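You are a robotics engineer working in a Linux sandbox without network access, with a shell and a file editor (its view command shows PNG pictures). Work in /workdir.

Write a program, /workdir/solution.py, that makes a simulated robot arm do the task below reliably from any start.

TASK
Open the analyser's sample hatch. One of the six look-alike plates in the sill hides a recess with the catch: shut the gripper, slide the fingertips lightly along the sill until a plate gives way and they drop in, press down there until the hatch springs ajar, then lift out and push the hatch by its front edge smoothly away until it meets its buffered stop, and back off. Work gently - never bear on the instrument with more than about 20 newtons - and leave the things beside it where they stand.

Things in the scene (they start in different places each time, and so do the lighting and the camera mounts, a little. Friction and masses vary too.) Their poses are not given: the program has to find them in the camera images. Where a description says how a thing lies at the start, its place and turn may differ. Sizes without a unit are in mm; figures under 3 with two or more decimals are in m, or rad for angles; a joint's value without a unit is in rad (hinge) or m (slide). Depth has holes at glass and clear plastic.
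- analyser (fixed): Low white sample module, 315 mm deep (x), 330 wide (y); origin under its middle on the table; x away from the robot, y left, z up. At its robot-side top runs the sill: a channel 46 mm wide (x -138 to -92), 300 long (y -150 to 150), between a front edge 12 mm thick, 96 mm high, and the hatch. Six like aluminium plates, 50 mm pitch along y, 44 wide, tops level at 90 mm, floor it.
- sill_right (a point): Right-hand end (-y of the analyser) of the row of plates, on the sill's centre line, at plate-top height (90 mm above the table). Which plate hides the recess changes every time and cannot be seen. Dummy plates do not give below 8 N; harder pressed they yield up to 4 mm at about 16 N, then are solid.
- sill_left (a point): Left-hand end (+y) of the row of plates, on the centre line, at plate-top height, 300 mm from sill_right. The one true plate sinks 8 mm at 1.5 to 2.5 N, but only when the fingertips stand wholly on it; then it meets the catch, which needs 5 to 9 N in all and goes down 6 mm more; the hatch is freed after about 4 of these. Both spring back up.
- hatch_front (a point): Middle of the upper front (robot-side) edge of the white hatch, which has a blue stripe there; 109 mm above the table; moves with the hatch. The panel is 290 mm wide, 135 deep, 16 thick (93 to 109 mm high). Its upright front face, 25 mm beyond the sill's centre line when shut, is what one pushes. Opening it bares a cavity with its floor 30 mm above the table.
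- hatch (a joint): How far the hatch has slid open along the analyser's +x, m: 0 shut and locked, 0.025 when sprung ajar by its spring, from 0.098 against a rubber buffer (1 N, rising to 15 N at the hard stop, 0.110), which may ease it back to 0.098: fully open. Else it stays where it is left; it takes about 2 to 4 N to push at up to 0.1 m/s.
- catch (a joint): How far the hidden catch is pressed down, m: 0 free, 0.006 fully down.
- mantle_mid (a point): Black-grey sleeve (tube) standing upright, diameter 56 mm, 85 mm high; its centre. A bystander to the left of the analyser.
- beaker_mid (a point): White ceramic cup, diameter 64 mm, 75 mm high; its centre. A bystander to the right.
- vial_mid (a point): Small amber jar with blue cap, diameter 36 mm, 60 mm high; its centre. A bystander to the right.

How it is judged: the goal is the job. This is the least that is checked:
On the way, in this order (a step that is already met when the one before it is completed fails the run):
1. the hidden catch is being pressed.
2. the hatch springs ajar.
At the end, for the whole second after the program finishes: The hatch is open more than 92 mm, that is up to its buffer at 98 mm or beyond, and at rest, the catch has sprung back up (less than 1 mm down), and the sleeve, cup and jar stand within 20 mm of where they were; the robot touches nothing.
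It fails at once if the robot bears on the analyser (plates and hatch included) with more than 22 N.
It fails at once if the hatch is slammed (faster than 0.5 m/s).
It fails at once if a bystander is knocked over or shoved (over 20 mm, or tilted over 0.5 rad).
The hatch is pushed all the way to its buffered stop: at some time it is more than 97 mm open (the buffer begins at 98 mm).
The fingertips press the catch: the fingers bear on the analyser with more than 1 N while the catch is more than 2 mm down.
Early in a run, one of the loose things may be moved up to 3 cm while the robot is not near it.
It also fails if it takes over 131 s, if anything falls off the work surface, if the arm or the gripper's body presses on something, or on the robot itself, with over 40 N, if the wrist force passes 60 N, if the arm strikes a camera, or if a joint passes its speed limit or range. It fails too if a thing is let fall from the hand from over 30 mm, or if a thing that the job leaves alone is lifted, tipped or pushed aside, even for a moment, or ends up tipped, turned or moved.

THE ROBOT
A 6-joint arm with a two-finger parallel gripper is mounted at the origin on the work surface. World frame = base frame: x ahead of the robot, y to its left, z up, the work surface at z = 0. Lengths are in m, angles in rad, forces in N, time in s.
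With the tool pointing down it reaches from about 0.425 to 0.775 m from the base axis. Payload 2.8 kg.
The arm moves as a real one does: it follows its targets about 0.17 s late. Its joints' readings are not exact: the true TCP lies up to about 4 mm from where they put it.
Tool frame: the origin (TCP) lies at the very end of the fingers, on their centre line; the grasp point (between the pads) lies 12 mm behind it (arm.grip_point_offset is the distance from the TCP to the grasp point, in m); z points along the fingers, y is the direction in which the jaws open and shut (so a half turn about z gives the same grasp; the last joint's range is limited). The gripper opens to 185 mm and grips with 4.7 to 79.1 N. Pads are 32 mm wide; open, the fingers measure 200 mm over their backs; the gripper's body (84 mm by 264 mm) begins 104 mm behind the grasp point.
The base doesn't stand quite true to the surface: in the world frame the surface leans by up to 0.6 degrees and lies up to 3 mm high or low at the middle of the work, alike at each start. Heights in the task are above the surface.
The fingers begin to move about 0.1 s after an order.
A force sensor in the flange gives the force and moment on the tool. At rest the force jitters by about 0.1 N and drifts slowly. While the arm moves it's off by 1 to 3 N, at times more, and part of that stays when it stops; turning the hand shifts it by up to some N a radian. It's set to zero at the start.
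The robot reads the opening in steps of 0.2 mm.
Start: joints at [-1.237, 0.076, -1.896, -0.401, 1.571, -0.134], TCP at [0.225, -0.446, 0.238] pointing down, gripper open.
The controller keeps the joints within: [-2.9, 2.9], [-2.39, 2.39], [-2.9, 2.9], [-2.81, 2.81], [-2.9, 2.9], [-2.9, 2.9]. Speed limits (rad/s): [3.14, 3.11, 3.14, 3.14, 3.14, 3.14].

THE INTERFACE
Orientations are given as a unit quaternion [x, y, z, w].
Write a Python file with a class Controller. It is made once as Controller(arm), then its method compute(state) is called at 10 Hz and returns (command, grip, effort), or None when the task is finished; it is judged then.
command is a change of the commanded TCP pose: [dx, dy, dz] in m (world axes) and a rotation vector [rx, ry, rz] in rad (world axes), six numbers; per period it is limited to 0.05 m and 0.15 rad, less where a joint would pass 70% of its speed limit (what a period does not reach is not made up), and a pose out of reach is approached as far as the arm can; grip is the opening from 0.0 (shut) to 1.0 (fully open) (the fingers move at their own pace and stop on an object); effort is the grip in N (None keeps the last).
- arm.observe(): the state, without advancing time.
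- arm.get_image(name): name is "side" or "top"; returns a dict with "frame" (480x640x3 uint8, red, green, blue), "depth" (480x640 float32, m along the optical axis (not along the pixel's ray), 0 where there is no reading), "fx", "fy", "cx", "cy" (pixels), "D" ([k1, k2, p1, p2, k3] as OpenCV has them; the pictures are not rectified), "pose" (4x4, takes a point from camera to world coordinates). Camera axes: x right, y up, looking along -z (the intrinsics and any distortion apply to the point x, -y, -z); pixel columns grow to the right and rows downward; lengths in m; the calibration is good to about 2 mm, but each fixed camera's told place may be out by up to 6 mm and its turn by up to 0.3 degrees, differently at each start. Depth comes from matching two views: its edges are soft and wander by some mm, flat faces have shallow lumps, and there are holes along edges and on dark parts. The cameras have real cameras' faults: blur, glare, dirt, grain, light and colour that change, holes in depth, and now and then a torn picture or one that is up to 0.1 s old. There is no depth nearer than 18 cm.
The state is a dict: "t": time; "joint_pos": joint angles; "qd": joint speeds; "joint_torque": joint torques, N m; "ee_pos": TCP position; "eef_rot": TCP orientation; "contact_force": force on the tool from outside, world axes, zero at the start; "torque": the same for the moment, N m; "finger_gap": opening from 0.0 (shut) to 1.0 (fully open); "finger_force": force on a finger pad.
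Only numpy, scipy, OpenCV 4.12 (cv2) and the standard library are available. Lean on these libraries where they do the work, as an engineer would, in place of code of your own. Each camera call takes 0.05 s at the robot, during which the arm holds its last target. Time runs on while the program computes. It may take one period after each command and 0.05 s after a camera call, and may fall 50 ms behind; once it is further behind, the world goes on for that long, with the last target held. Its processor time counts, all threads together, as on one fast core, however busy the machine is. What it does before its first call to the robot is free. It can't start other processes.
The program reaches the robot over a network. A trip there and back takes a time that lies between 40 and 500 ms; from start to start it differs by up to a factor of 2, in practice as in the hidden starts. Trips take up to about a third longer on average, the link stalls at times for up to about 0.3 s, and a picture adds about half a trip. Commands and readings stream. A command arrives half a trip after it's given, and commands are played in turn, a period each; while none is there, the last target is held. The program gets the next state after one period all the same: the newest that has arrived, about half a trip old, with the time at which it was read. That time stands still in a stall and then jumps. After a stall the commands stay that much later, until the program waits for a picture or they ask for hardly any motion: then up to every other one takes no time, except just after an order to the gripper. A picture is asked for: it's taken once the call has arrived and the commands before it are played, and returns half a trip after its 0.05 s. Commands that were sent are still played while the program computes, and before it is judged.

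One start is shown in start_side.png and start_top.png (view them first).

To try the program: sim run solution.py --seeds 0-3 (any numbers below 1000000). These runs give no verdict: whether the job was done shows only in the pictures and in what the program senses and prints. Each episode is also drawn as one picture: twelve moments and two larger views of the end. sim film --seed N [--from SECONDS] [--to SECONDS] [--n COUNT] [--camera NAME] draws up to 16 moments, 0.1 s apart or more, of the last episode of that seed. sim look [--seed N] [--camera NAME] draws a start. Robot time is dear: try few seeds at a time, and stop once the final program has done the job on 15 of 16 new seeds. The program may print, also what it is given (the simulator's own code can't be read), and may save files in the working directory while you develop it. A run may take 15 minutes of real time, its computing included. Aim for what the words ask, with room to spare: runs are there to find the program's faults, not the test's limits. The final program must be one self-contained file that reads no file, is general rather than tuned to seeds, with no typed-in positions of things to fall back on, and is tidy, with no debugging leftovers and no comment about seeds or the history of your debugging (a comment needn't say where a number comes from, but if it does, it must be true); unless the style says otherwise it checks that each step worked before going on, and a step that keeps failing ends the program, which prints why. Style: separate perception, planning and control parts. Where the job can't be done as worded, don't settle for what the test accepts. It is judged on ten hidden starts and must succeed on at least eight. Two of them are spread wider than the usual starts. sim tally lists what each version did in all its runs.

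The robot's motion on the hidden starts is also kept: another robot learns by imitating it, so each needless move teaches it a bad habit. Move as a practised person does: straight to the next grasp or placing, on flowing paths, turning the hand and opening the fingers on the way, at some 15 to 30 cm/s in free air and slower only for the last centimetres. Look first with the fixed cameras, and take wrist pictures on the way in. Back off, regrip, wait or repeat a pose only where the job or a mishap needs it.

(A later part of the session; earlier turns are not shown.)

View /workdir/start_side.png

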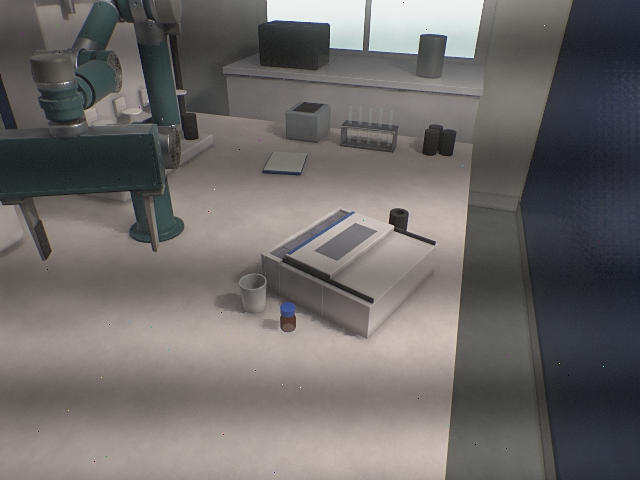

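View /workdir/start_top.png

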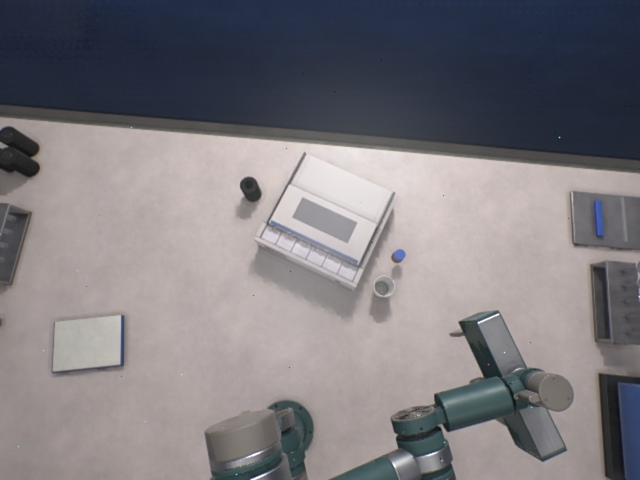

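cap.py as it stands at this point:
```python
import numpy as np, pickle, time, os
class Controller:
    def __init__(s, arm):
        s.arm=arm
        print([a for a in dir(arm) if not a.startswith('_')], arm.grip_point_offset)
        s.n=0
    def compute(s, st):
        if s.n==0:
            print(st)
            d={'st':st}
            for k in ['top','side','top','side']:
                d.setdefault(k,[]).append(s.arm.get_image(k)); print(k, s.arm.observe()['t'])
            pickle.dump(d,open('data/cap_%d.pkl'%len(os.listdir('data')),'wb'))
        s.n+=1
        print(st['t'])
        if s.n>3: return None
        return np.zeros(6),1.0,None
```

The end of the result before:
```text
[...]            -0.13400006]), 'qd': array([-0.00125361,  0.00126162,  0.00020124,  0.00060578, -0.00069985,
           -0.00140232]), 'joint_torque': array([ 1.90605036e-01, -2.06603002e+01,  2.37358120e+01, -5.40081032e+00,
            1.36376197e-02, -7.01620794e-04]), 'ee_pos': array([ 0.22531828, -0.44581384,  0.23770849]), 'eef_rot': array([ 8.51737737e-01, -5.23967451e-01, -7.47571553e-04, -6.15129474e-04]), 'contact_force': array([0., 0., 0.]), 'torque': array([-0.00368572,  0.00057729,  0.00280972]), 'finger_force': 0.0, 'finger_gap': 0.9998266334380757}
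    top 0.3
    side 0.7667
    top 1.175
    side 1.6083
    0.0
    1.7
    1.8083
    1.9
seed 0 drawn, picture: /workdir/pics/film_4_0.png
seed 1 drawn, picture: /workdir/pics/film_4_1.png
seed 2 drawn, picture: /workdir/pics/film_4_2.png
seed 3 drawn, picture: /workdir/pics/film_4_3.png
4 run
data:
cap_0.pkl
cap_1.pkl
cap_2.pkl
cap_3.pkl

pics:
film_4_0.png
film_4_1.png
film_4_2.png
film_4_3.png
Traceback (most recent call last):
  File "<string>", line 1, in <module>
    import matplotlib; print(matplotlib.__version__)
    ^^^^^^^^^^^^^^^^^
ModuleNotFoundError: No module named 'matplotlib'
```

```bash
cd /workdir; cat > v.py <<'E'
import pickle,numpy as np,cv2
np.set_printoptions(precision=4,suppress=True)
def cloud(im):
    K=np.array([[im['fx'],0,im['cx']],[0,im['fy'],im['cy']],[0,0,1]])
    v,u=np.mgrid[:480,:640]
    p=cv2.undistortPoints(np.stack([u,v],-1).reshape(-1,1,2).astype(np.float32),K,np.array(im['D'])).reshape(480,640,2)
    d=im['depth']
    c=np.stack([p[...,0]*d,-p[...,1]*d,-d],-1)
    T=np.array(im['pose'])
    return c@T[:3,:3].T+T[:3,3]
if __name__=='__main__':
  rows=[]
  for i in range(4):
    d=pickle.load(open(f'data/cap_{i}.pkl','rb'))
    r=[]
    for k in ['top','side']:
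        im=d[k][0]
        if i<2: print({a:b for a,b in im.items() if a not in('frame','depth')})
        P=cloud(im); z=P[...,2]
        c=cv2.applyColorMap(np.clip((z+.02)/.15*255,0,255).astype(np.uint8),cv2.COLORMAP_TURBO); c[im['depth']==0]=0
        r+= [im['frame'][90:370,180:500,::-1],c[90:370,180:500]]
    rows.append(np.hstack(r))
  cv2.imwrite('o.png',cv2.resize(np.vstack(rows),None,fx=1.4,fy=1.4))
E
python3 v.py
```

View /workdir/o.png

View /workdir/pics/film_4_1.png

```text
{'fx': 390.29, 'fy': 389.74, 'cx': 325.39, 'cy': 240.27, 'D': array([-0.0514,  0.0587, -0.0005,  0.0008, -0.0193]), 'pose': array([[ 0.089 ,  0.9765, -0.1963,  0.3162],
       [-0.9959,  0.09  , -0.0037, -0.0599],
       [ 0.014 ,  0.1959,  0.9805,  1.2313],
       [ 0.    ,  0.    ,  0.    ,  1.    ]])}
{'fx': 462.02, 'fy': 462.15999999999997, 'cx': 323.15333333333336, 'cy': 241.62666666666667, 'D': array([ 0.0059, -0.0444, -0.0001, -0.0001,  0.03  ]), 'pose': array([[ 0.9622, -0.1448,  0.2306,  0.8085],
       [ 0.2723,  0.5124, -0.8145, -0.9864],
       [-0.0002,  0.8465,  0.5324,  0.6894],
       [ 0.    ,  0.    ,  0.    ,  1.    ]])}
{'fx': 390.29, 'fy': 389.74, 'cx': 325.39, 'cy': 240.27, 'D': array([-0.0514,  0.0587, -0.0005,  0.0008, -0.0193]), 'pose': array([[-0.0238,  0.9745, -0.223 ,  0.3091],
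       [-0.9997, -0.0223,  0.0096, -0.0708],
       [ 0.0044,  0.2232,  0.9748,  1.2041],
       [ 0.    ,  0.    ,  0.    ,  1.    ]])}
{'fx': 462.02, 'fy': 462.15999999999997, 'cx': 323.15333333333336, 'cy': 241.62666666666667, 'D': array([ 0.0059, -0.0444, -0.0001, -0.0001,  0.03  ]), 'pose': array([[ 0.9619, -0.1445,  0.2319,  0.8289],
       [ 0.2732,  0.505 , -0.8187, -1.0103],
       [ 0.0012,  0.8509,  0.5252,  0.6887],
       [ 0.    ,  0.    ,  0.    ,  1.    ]])}
```

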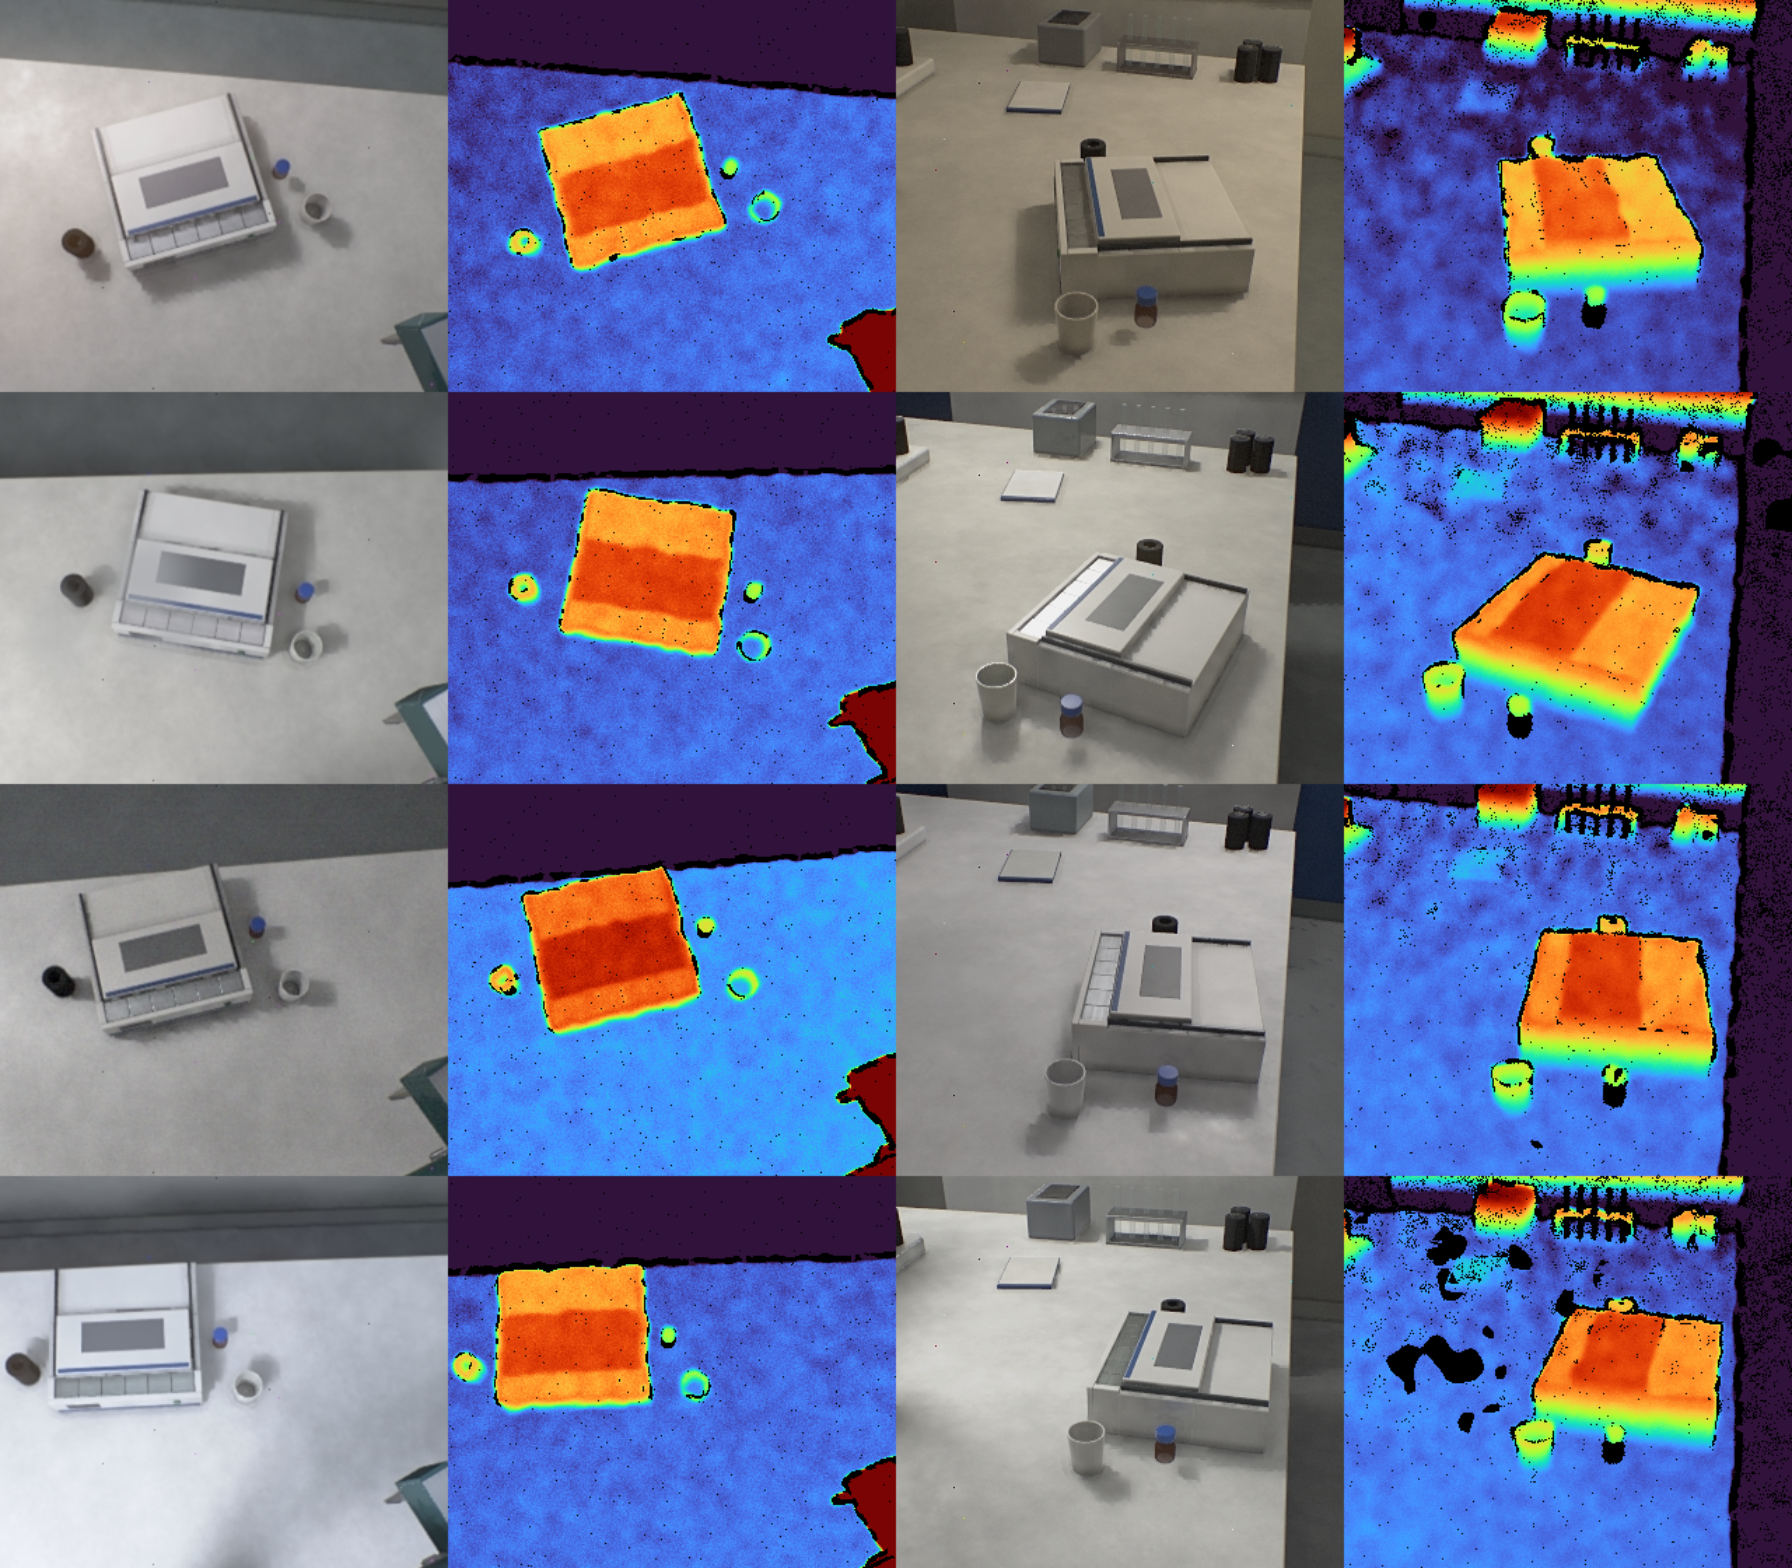

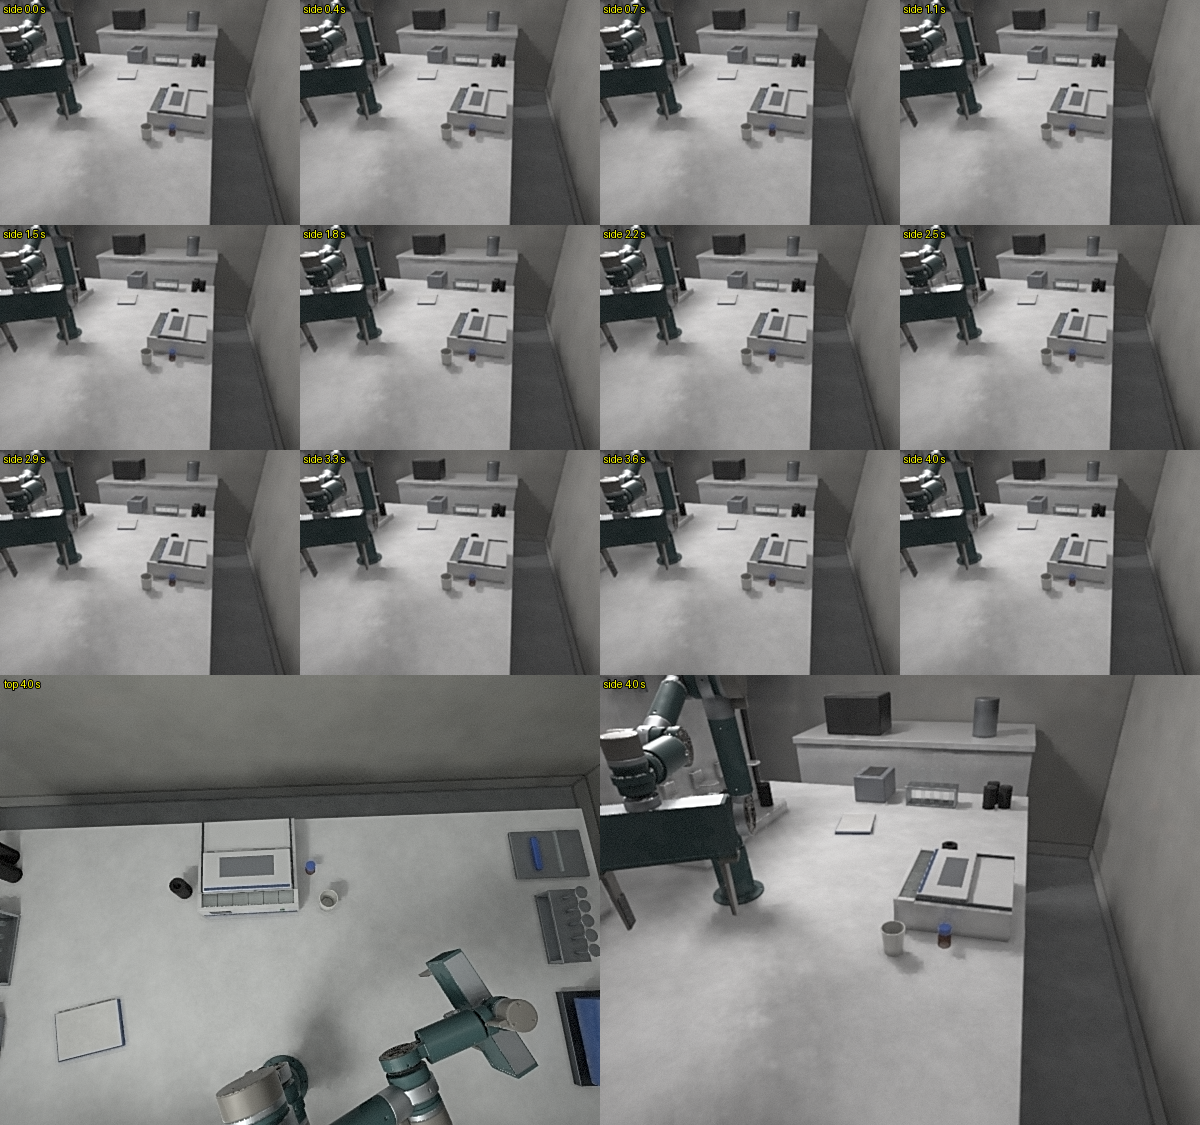

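```bash
cd /workdir; cat > v2.py <<'E'
from v import *
from scipy import ndimage as ni
def proj(im,P):
    T=np.array(im['pose']); c=(P-T[:3,3])@T[:3,:3]; c=c*[1,-1,-1]
    K=np.array([[im['fx'],0,im['cx']],[0,im['fy'],im['cy']],[0,0,1]])
    return cv2.projectPoints(c.reshape(-1,3),np.zeros(3),np.zeros(3),K,np.array(im['D']))[0].reshape(P.shape[:-1]+(2,)).astype(np.float32)
rows=[]
for i in range(4):
    d=pickle.load(open(f'data/cap_{i}.pkl','rb'))
    r=[]
    for k in ['top','side']:
        im=d[k][0]; P=cloud(im)
        m=(im['depth']>0)&(abs(P[...,2])<.02)&(P[...,0]>.25)&(P[...,0]<.85)&(abs(P[...,1])<.45)
        Q=P[m]; w=np.ones(len(Q),bool)
        for _ in range(4):
            A=np.c_[Q[:,0]-.6,Q[:,1],np.ones(len(Q))]; c=np.linalg.lstsq(A[w],Q[w,2],rcond=None)[0]; e=Q[:,2]-A@c; w=abs(e)<2.5*e[w].std()
        h=P[...,2]-(c[0]*(P[...,0]-.6)+c[1]*P[...,1]+c[2])
        print(i,k,c,e[w].std())
        if k=='top':
            m=(im['depth']>0)&(h>.06)&(h<.13)&(P[...,0]>.3)&(abs(P[...,1])<.45)
            l,n=ni.label(ni.binary_opening(m,iterations=2)); m=l==np.argmax(np.bincount(l[l>0]))
            (cx,cy),s,a=cv2.minAreaRect(P[m][:,:2].astype(np.float32)); a=np.radians((a+45)%90-45); print(cx,cy,s,np.degrees(a))
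        g=np.arange(-.19,.19,.0008); X,Y=np.meshgrid(-g,-g,indexing='ij')
        W=np.stack([cx+X*np.cos(a)-Y*np.sin(a),cy+X*np.sin(a)+Y*np.cos(a)],-1)
        W=np.dstack([W,c[0]*(W[...,0]-.6)+c[1]*W[...,1]+c[2]+.1])
        uv=proj(im,W)
        r.append(cv2.remap(im['frame'][...,::-1],uv,None,cv2.INTER_CUBIC))
        hh=cv2.remap(h.astype(np.float32),uv,None,cv2.INTER_NEAREST)
        cc=cv2.applyColorMap(np.clip((hh-.07)/.05*255,0,255).astype(np.uint8),cv2.COLORMAP_TURBO); cc[hh>.3]=0
        r.append(cc)
    rows.append(np.hstack(r))
cv2.imwrite('o.png',np.vstack(rows))
a=cv2.imread('start_side.png')[150:290,0:200]
cv2.imwrite('o2.png',cv2.resize(a,None,fx=6,fy=6,interpolation=cv2.INTER_CUBIC))
E
python3 v2.py
```

View /workdir/o.png

View /workdir/o2.png

```text
0 top [-0.0069 -0.01   -0.0047] 0.002907784291057007
0.6197051405906677 -0.0010627657175064087 (0.3317699134349823, 0.34074705839157104) 20.99456787109375
0 side [-0.0041 -0.0108 -0.01  ] 0.002290426081667444
1 top [-0.0071 -0.006  -0.0035] 0.0028115854027770813
0.643473744392395 -0.07862401008605957 (0.3390886187553406, 0.3308069407939911) -11.026603698730469
1 side [-0.0107 -0.0042 -0.0021] 0.002278271555465884
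2 top [-0.0038 -0.0053  0.0076] 0.002885042927186493
0.6933907866477966 -0.000512540340423584 (0.33179739117622375, 0.3392923176288605) 8.013541221618652
2 side [-0.0031 -0.0038  0.001 ] 0.002240545655663126
3 top [-0.0083 -0.0025 -0.0022] 0.0028687336477955386
0.6937853693962097 0.10594569146633148 (0.32920560240745544, 0.33980122208595276) 0.7636731863021851
3 side [-0.0082 -0.0089  0.0004] 0.0022446725350866426
```

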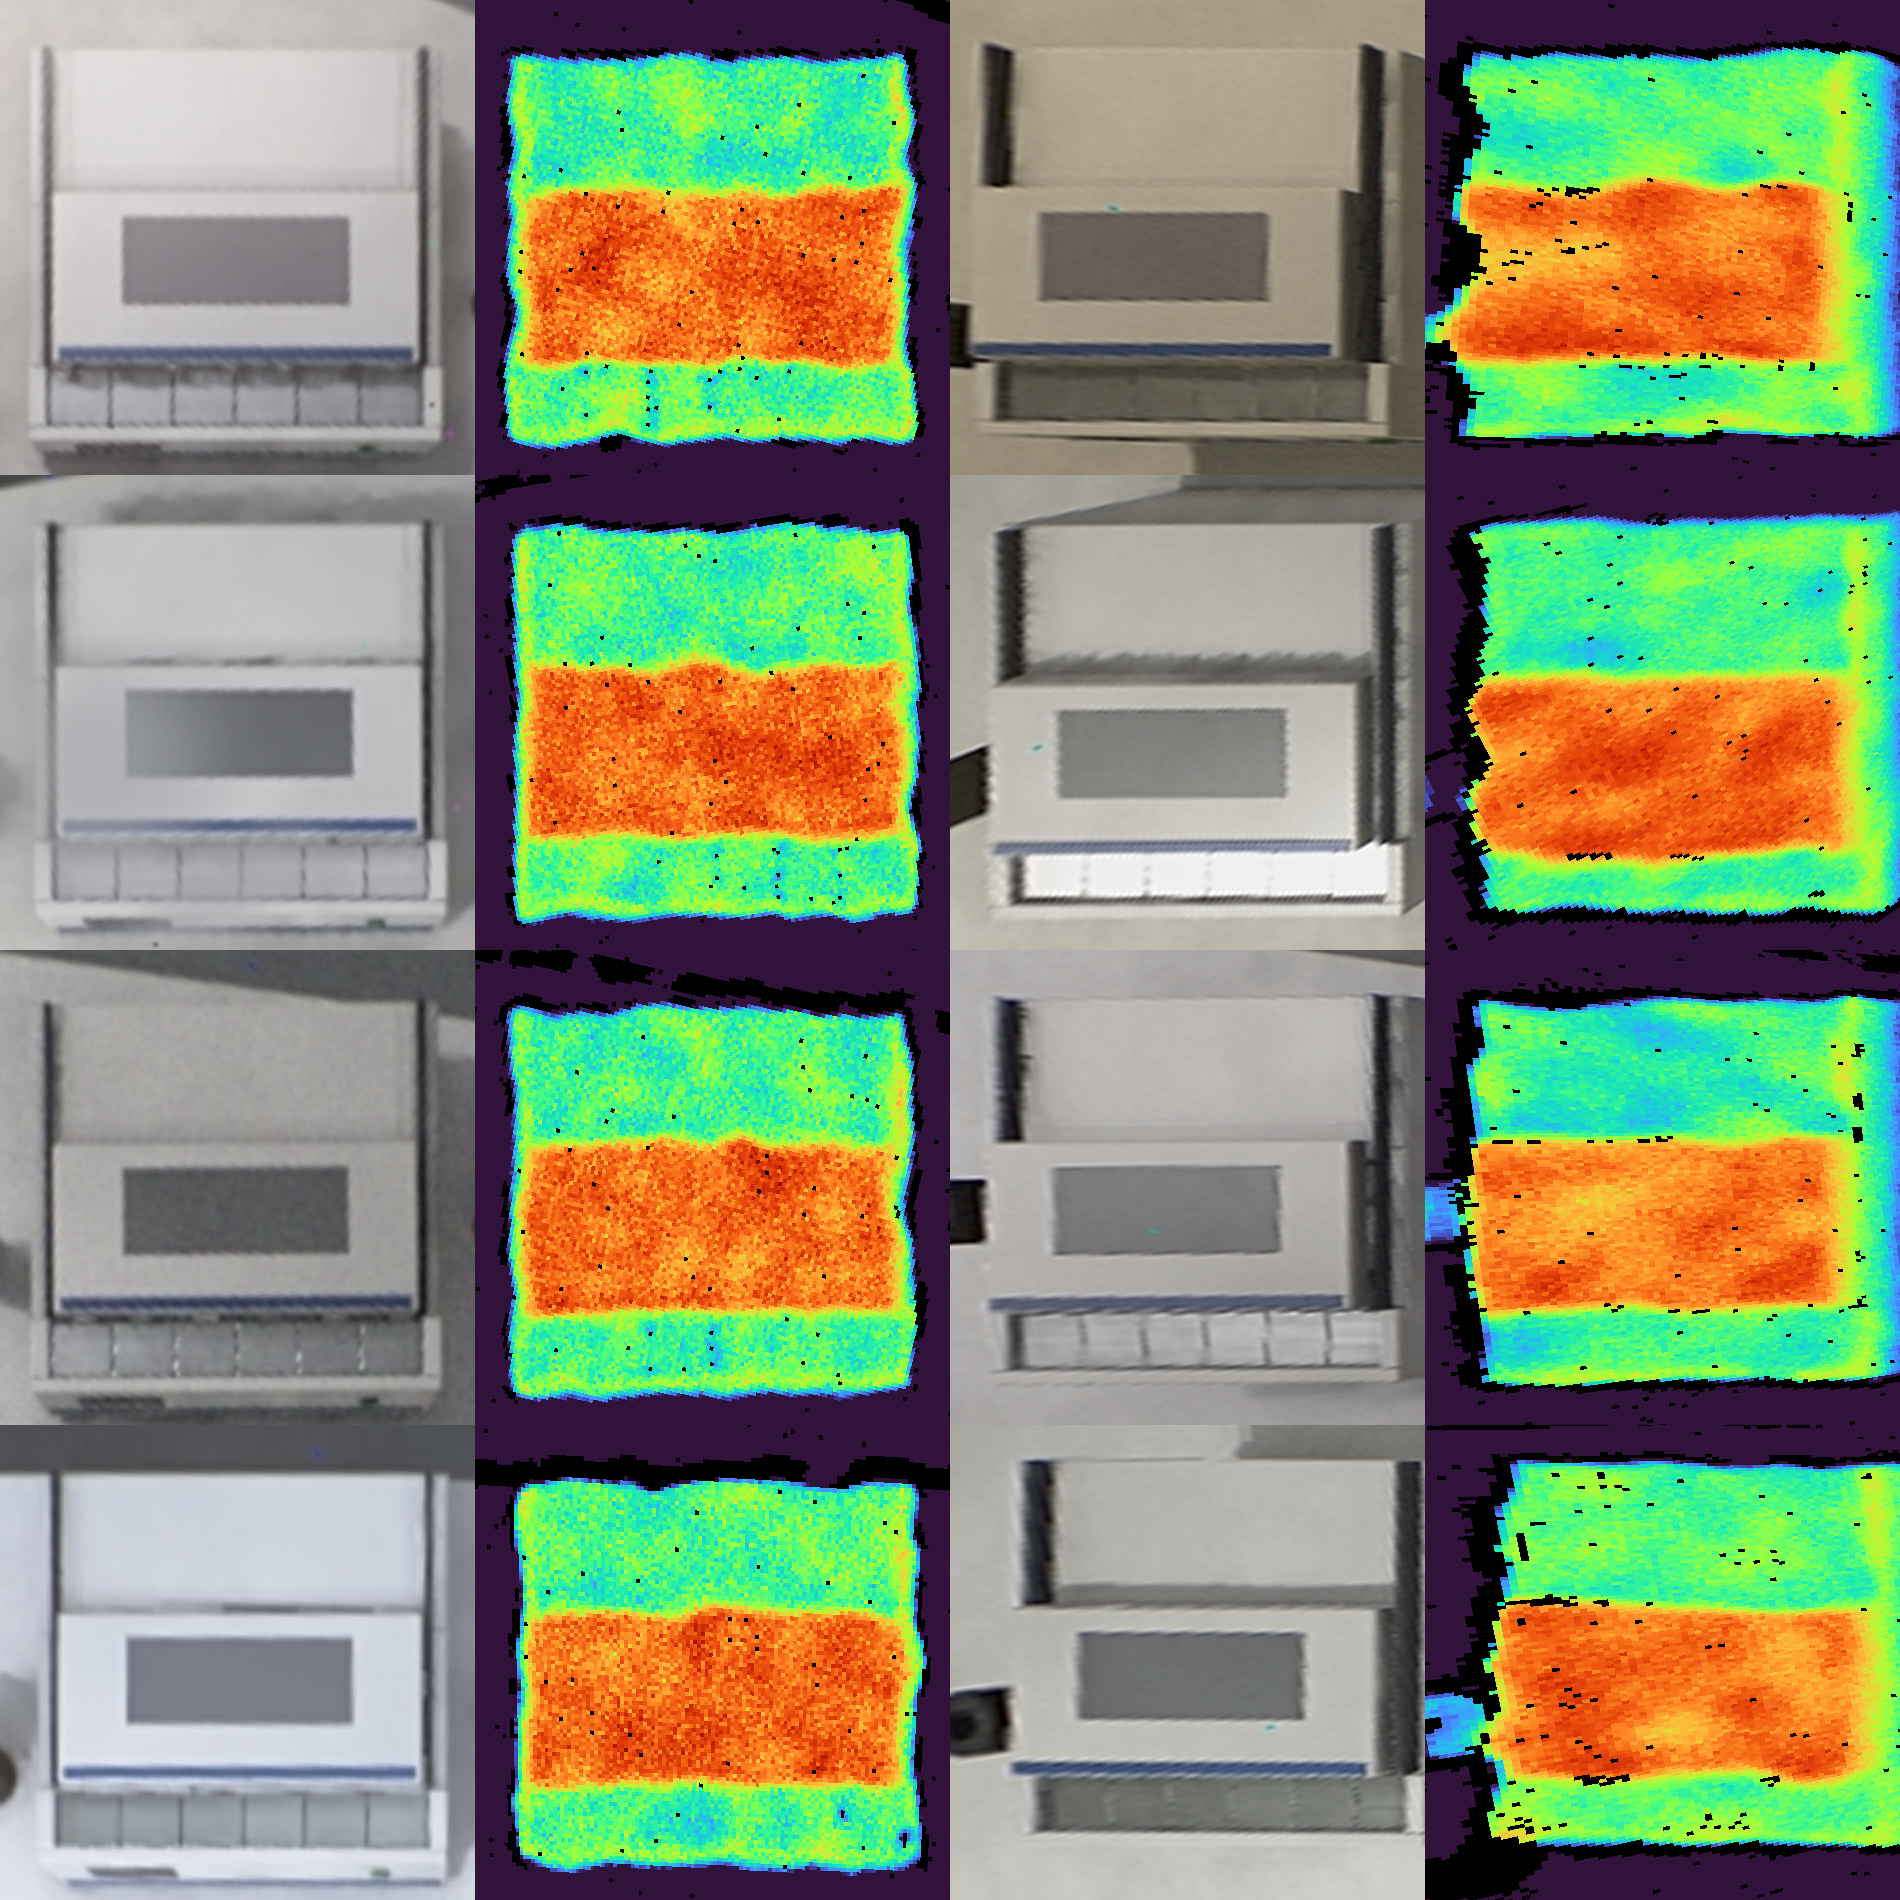

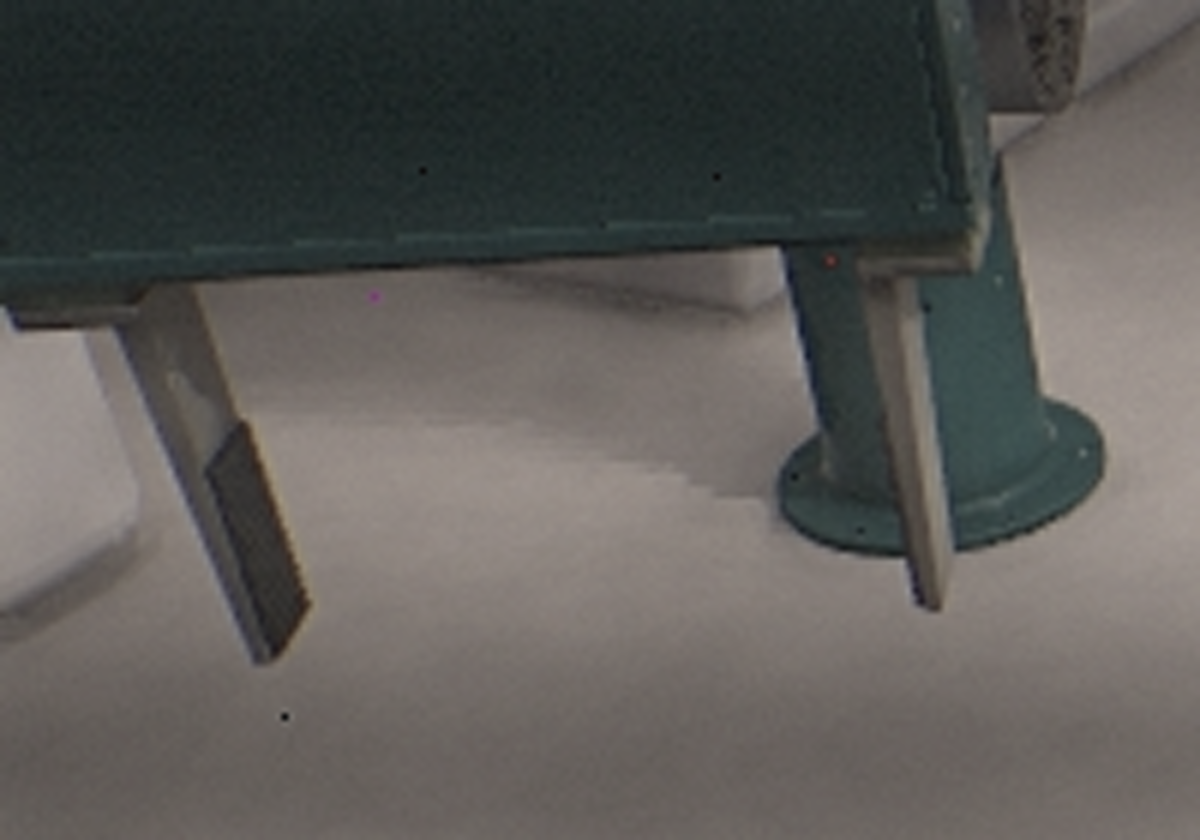

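```bash
cd /workdir; cat > cap.py <<'E'
import numpy as np, pickle, os
class Controller:
    def __init__(s, arm): s.arm=arm
    def compute(s, st):
        d={k:[s.arm.get_image(k)] for k in ['top','side']}
        pickle.dump(d,open('data/cap_%d.pkl'%(int(abs(d['top'][0]['pose'][0,3])*1e6)),'wb'))
        return None
E
sim run cap.py --seeds 4-15 | grep ran; ls data
cat > perc.py <<'E'
import cv2
import numpy as np
from scipy import ndimage

HATCH_TOP = 0.109
HATCH_SIZE = (0.135, 0.290)
STRIPE = (0.0, 0.010, 0.141)
WINDOW = (0.045, 0.115, 0.090)
PIXEL = 0.001

def turn(yaw):
    c, s = np.cos(yaw), np.sin(yaw)
    return np.array([[c, -s], [s, c]])

class View:
    STEP = 2
    def __init__(self, image):
        self.frame = image["frame"]
        self.depth = image["depth"]
        self.pose = np.asarray(image["pose"], float)
        self.K = np.array([[image["fx"], 0, image["cx"]], [0, image["fy"], image["cy"]], [0, 0, 1.0]])
        self.D = np.asarray(image["D"], float)

    def cloud(self):
        depth = self.depth[::self.STEP, ::self.STEP]
        v, u = np.indices(depth.shape, np.float32) * self.STEP
        rays = cv2.undistortPoints(np.dstack([u, v]).reshape(-1, 1, 2), self.K, self.D).reshape(*depth.shape, 2)
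        local = np.dstack([rays[..., 0], -rays[..., 1], -np.ones_like(depth)]) * depth[..., None]
        return local @ self.pose[:3, :3].T + self.pose[:3, 3], depth > 0

    def rectify(self, origin, yaw, plane, xs, ys):
        grid = np.stack(np.meshgrid(xs[::8], ys[::8]), -1)
        X, Y = np.meshgrid(xs, ys)
        xy = np.dstack([X, Y]) @ turn(yaw).T + origin
        P = np.dstack([xy, xy @ plane[:2] + plane[2] + HATCH_TOP])
        c = (P - self.pose[:3, 3]) @ self.pose[:3, :3] * [1, -1, -1]
        uv = cv2.projectPoints(c.reshape(-1, 3), np.zeros(3), np.zeros(3), self.K, self.D)[0].reshape(*X.shape, 2).astype(np.float32)
        return cv2.remap(self.frame, uv, None, cv2.INTER_LINEAR)

def fit_table(points, valid):
    reach = np.hypot(points[..., 0], points[..., 1])
    near = valid & (np.abs(points[..., 2]) < 0.025) & (points[..., 0] > 0.25) & (reach < 0.9) & (np.abs(points[..., 1]) < 0.45)
    p = points[near][::3]
    A = np.c_[p[:, :2], np.ones(len(p))]
    keep = np.ones(len(p), bool)
    for _ in range(4):
        plane = np.linalg.lstsq(A[keep], p[keep, 2], rcond=None)[0]
        error = p[:, 2] - A @ plane
        keep = np.abs(error) < 2.5 * error[keep].std()
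    return plane

def coarse(points, valid, plane):
    height = points[..., 2] - points[..., :2] @ plane[:2] - plane[2]
    height = cv2.medianBlur(np.where(valid, height, 0).astype(np.float32), 3)
    mask = ndimage.binary_opening((height > 0.101) & (height < 0.125), np.ones((4, 4)))
    labels, n = ndimage.label(mask)
    best = None
    for i in range(1, n + 1):
        xy = points[(labels == i) & valid][:, :2]
        if len(xy) < 200: continue
        var, axes = np.linalg.eigh(np.cov(xy.T))
        misfit = np.abs(np.sqrt(12 * var) - HATCH_SIZE).max()
        if best is None or misfit < best[0]:
            ax = axes[:, 0] * np.sign(axes[:, 0] @ xy.mean(0))
            best = misfit, xy.mean(0) - ax * HATCH_SIZE[0] / 2, np.arctan2(ax[1], ax[0])
    return best

def template(xs, ys):
    X, Y = np.meshgrid(xs, ys)
    t = np.ones(X.shape, np.float32)
    for x0, x1, hw in (STRIPE, WINDOW):
        t -= np.clip(np.minimum(X - x0, x1 - X) / PIXEL + .5, 0, 1) * np.clip((hw - np.abs(Y)) / PIXEL + .5, 0, 1)
    return cv2.GaussianBlur(t, (0, 0), 2.0)

def refine(view, origin, yaw, plane):
    M = 30
    xs = np.arange(5, 128) * PIXEL; ys = np.arange(-135, 136) * PIXEL
    T = template(xs, ys)
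    XS = np.arange(5 - M, 128 + M) * PIXEL; YS = np.arange(-135 - M, 136 + M) * PIXEL
    rgb = view.rectify(origin, yaw, plane, XS, YS)
    g = rgb[..., :2].mean(2).astype(np.float32)
    _, s, _, loc = cv2.minMaxLoc(cv2.matchTemplate(g, T, cv2.TM_CCOEFF_NORMED))
    W = np.array([[1, 0, loc[0]], [0, 1, loc[1]]], np.float32)
    cc, W = cv2.findTransformECC(T, g, W, cv2.MOTION_EUCLIDEAN, (3, 30, 1e-5), None, 5)
    o = (W @ [-5, 135, 1]) * PIXEL + [XS[0], YS[0]]
    return origin + turn(yaw) @ o, yaw + np.arctan2(W[1, 0], W[0, 0]), cc
E
cat > t1.py <<'E'
from perc import *
import glob,pickle,time
np.set_printoptions(precision=1,suppress=True,linewidth=200)
acc={'top':[], 'side':[]};pl=[]
for f in sorted(glob.glob('data/cap*')):
    d=pickle.load(open(f,'rb')); t=time.process_time()
    V={k:View(d[k][0]) for k in acc}; C={k:V[k].cloud() for k in acc}; P={k:fit_table(*C[k]) for k in acc}
    m,o,y=coarse(*C['top'],P['top'])
    s='%s mis %.0f o %s yaw %.1f'%(f[9:-4],m*1e3,o*1e3,np.degrees(y))
    for k in acc:
        o2,y2,cc=refine(V[k],o,y,P[k])
        s+=' | %s d %s %.2f cc %.2f z %.1f sl %s'%(k,turn(y).T@(o2-o)*1e3,np.degrees(y2-y),cc,1e3*(P[k]@[.6,0,1]),P[k][:2]*1e3)
        acc[k].append(V[k].rectify(o2,y2,P[k],np.arange(-80,280)*.001,np.arange(-180,181)*.001))
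        pl.append([*P[k][:2],P[k]@[.6,0,1]])
    print(s,'%.2f'%(time.process_time()-t))
pl=np.array(pl)*1e3;print(pl[::2].mean(0),pl[::2].std(0),pl[1::2].mean(0),pl[1::2].std(0))
cv2.imwrite('o2.png',cv2.resize(np.hstack([np.mean(acc[k],0) for k in acc])[...,::-1].astype(np.uint8),None,fx=2.5,fy=2.5))
A=acc['top']+acc['side']
cv2.imwrite('o.png',cv2.resize(np.vstack([np.hstack(A[i:i+8]) for i in range(0,32,8)])[...,::-1],None,fx=.6,fy=.6))
np.set_printoptions(precision=0)
for k in acc:
    m=np.mean(acc[k],0)[...,:2].mean(2)
    for nm,p,off in(('x',m[130:230].mean(0),80),('y',m[:,140:180].mean(1),180),('ystripe',m[:,83:88].mean(1),180),('ysill',m[:,45:65].mean(1),180)):
        g=np.gradient(p); idx=[i for i in range(1,len(g)-1) if abs(g[i])>1.5 and abs(g[i])>abs(g[i-1]) and abs(g[i])>=abs(g[i+1])]
        print(k,nm,[(round(float(i-off+.5*(g[i-1]-g[i+1])/(g[i-1]-2*g[i]+g[i+1])),1),int(g[i])) for i in idx])
E
python3 t1.py
```

View /workdir/o.png

View /workdir/o2.png

```text
seed 4: ran (2.48 s)
seed 5: ran (2.59 s)
seed 6: ran (2.13 s)
seed 7: ran (2.34 s)
seed 8: ran (2.29 s)
seed 9: ran (2.38 s)
seed 10: ran (2.35 s)
seed 11: ran (2.48 s)
seed 12: ran (2.16 s)
seed 13: ran (2.48 s)
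seed 14: ran (2.11 s)
seed 15: ran (2.11 s)
cap_0.pkl
cap_1.pkl
cap_2.pkl
cap_289825.pkl
cap_293392.pkl
cap_298749.pkl
cap_299173.pkl
cap_3.pkl
cap_302117.pkl
cap_302542.pkl
cap_310152.pkl
cap_322130.pkl
cap_322860.pkl
cap_326817.pkl
cap_328657.pkl
cap_329431.pkl
0 mis 4 o [524.6 -35.9] yaw 21.4 | top d [ 2.4 -0.9] 0.03 cc 0.93 z -4.9 sl [ -7.1 -10. ] | side d [ 5.5 10. ] -0.40 cc 0.95 z -10.1 sl [ -4.3 -11. ] 0.59
1 mis 4 o [542.7 -60.2] yaw -11.5 | top d [ 4.4 -2.1] 1.06 cc 0.95 z -3.5 sl [-7.1 -6. ] | side d [-2.7 -0. ] 0.67 cc 0.98 z -1.9 sl [-10.4  -3.7] 0.55
2 mis 4 o [591.   -9.8] yaw 8.2 | top d [ 2.9 -4.9] 0.55 cc 0.97 z 7.5 sl [-3.8 -5.3] | side d [ 6.6 -4.5] 0.51 cc 0.93 z 1.2 sl [-2.7 -3.4] 0.60
289825 mis 3 o [614.9  52. ] yaw 8.9 | top d [3.3 1.5] 0.02 cc 0.96 z -4.9 sl [-1.  -5.9] | side d [-0.7 -1.4] 0.09 cc 0.96 z 3.0 sl [-6.7 -6.5] 0.61
293392 mis 2 o [587.7  92.4] yaw -18.5 | top d [2.4 5. ] -0.12 cc 0.96 z -4.6 sl [-6.4 -4.2] | side d [ 4.7 -4.5] 0.12 cc 0.97 z 2.4 sl [-9.  -5.4] 0.56
298749 mis 3 o [574.5  67.8] yaw -14.6 | top d [2.9 0.8] 0.57 cc 0.92 z 6.1 sl [-8.4 -7.3] | side d [11.8  0.5] 0.69 cc 0.96 z 4.9 sl [-7.9 -5.8] 0.60
299173 mis 4 o [515.1  23.3] yaw 6.3 | top d [2.2 1.2] -0.22 cc 0.98 z 6.3 sl [-8.5 -4.6] | side d [2.6 4.2] -0.24 cc 0.97 z -4.2 sl [-7.2 -8.3] 0.56
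3 mis 2 o [593.9 100.4] yaw 1.8 | top d [3.8 1.4] -0.99 cc 0.99 z -2.2 sl [-8.5 -2.6] | side d [ 12.7 -14.5] -1.21 cc 0.97 z 0.4 sl [-8.8 -8.8] 0.49
302117 mis 5 o [573.9  46.1] yaw -6.0 | top d [4.3 2. ] -0.91 cc 0.96 z 3.2 sl [-4.1 -7.4] | side d [-5.6 -3.6] -0.78 cc 0.97 z 1.4 sl [-9.9 -1.4] 0.65
302542 mis 3 o [603.1  56.1] yaw -4.7 | top d [3.3 2.1] -0.29 cc 0.99 z -5.2 sl [-6.5 -5.2] | side d [ 2.  -6.3] -0.30 cc 0.97 z 7.2 sl [-5.6 -3.2] 0.64
310152 mis 1 o [562.5 161.6] yaw 11.6 | top d [ 3.  -0.2] -0.87 cc 0.99 z -0.7 sl [-5.3 -4.2] | side d [-2.4  8.2] -0.64 cc 0.96 z -3.5 sl [-7.7 -7.5] 0.58
322130 mis 6 o [551.5 194.2] yaw -1.0 | top d [5.2 0.2] -0.39 cc 0.97 z 3.4 sl [-7.  -8.6] | side d [5.9 0.2] -0.30 cc 0.95 z -1.9 sl [-7.8 -9.7] 0.60
322860 mis 2 o [469.7 -66.2] yaw -15.1 | top d [ 2.8 -1.5] 0.19 cc 0.97 z 0.6 sl [-6.8 -7.4] | side d [ 3.9 -8.3] 0.21 cc 0.97 z -5.5 sl [-5.3 -8.5] 0.60
326817 mis 4 o [533.9 120.5] yaw -1.4 | top d [ 3.6 -0.1] 0.52 cc 0.97 z -1.4 sl [ 0.5 -4.4] | side d [ -5.2 -12.9] 0.39 cc 0.96 z 5.8 sl [-11.5  -6.3] 0.62
328657 mis 6 o [531.9 -50.5] yaw -5.3 | top d [3.9 0.9] -0.70 cc 0.98 z -2.9 sl [-6.5 -2.9] | side d [-2.  4.] -0.45 cc 0.96 z 2.6 sl [-8.2 -2.8] 0.60
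329431 mis 3 o [ 496.3 -137.7] yaw -5.7 | top d [4.4 3.4] 0.14 cc 0.97 z -4.4 sl [-5.5 -8.9] | side d [8.2 9.8] -0.05 cc 0.95 z -0.4 sl [-2.5 -7.3] 0.60
[-5.7 -5.9 -0.5] [2.5 2.1 4.3] [-7.2 -6.2  0.1] [2.5 2.7 4.4]
top x [(-72.6, 5), (-64.2, 4), (-54.1, -9), (-48.7, 3), (-21.5, -2), (-11.4, -4), (-3.8, 3), (1.4, -12), (10.2, 17), (43.9, -14), (113.2, 13), (131.6, -7), (138.7, 3), (243.4, -7)]
top y [(-162.6, 2), (-152.8, -14), (-145.1, 22), (-89.7, -14), (89.5, 14), (144.4, -20), (151.1, 14)]
top ystripe [(-163.0, 3), (-152.7, -14), (-145.4, 19), (-139.4, -15), (139.2, 14), (145.2, -17), (151.5, 13), (176.2, -1)]
top ysill [(-163.5, 8), (-150.6, -10), (-145.4, 3), (-103.0, -3), (-97.6, 3), (-53.4, -4), (-48.9, 4), (-4.2, -5), (0.1, 4), (44.7, -3), (49.7, 4), (93.2, -4), (100.0, 2), (143.1, -5), (149.8, 8), (161.2, -5)]
side x [(-63.3, 1), (-46.9, -3), (-41.7, -7), (-34.5, 3), (1.0, -13), (10.4, 22), (43.7, -17), (113.3, 18), (132.0, -9), (145.4, 2), (150.6, 2), (156.4, 2), (252.1, -2), (259.8, -2)]
side y [(-178.2, -8), (-164.1, 3), (-147.0, 9), (-89.5, -10), (89.8, 8), (143.3, -7)]
side ystripe [(-177.0, -2), (-161.2, 4), (-146.3, 8), (-138.7, -13), (138.7, 6), (146.3, -2)]
side ysill [(-173.6, -2), (-169.1, -4), (-33.2, -1), (16.9, -1), (113.0, -4), (125.6, 7)]
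```

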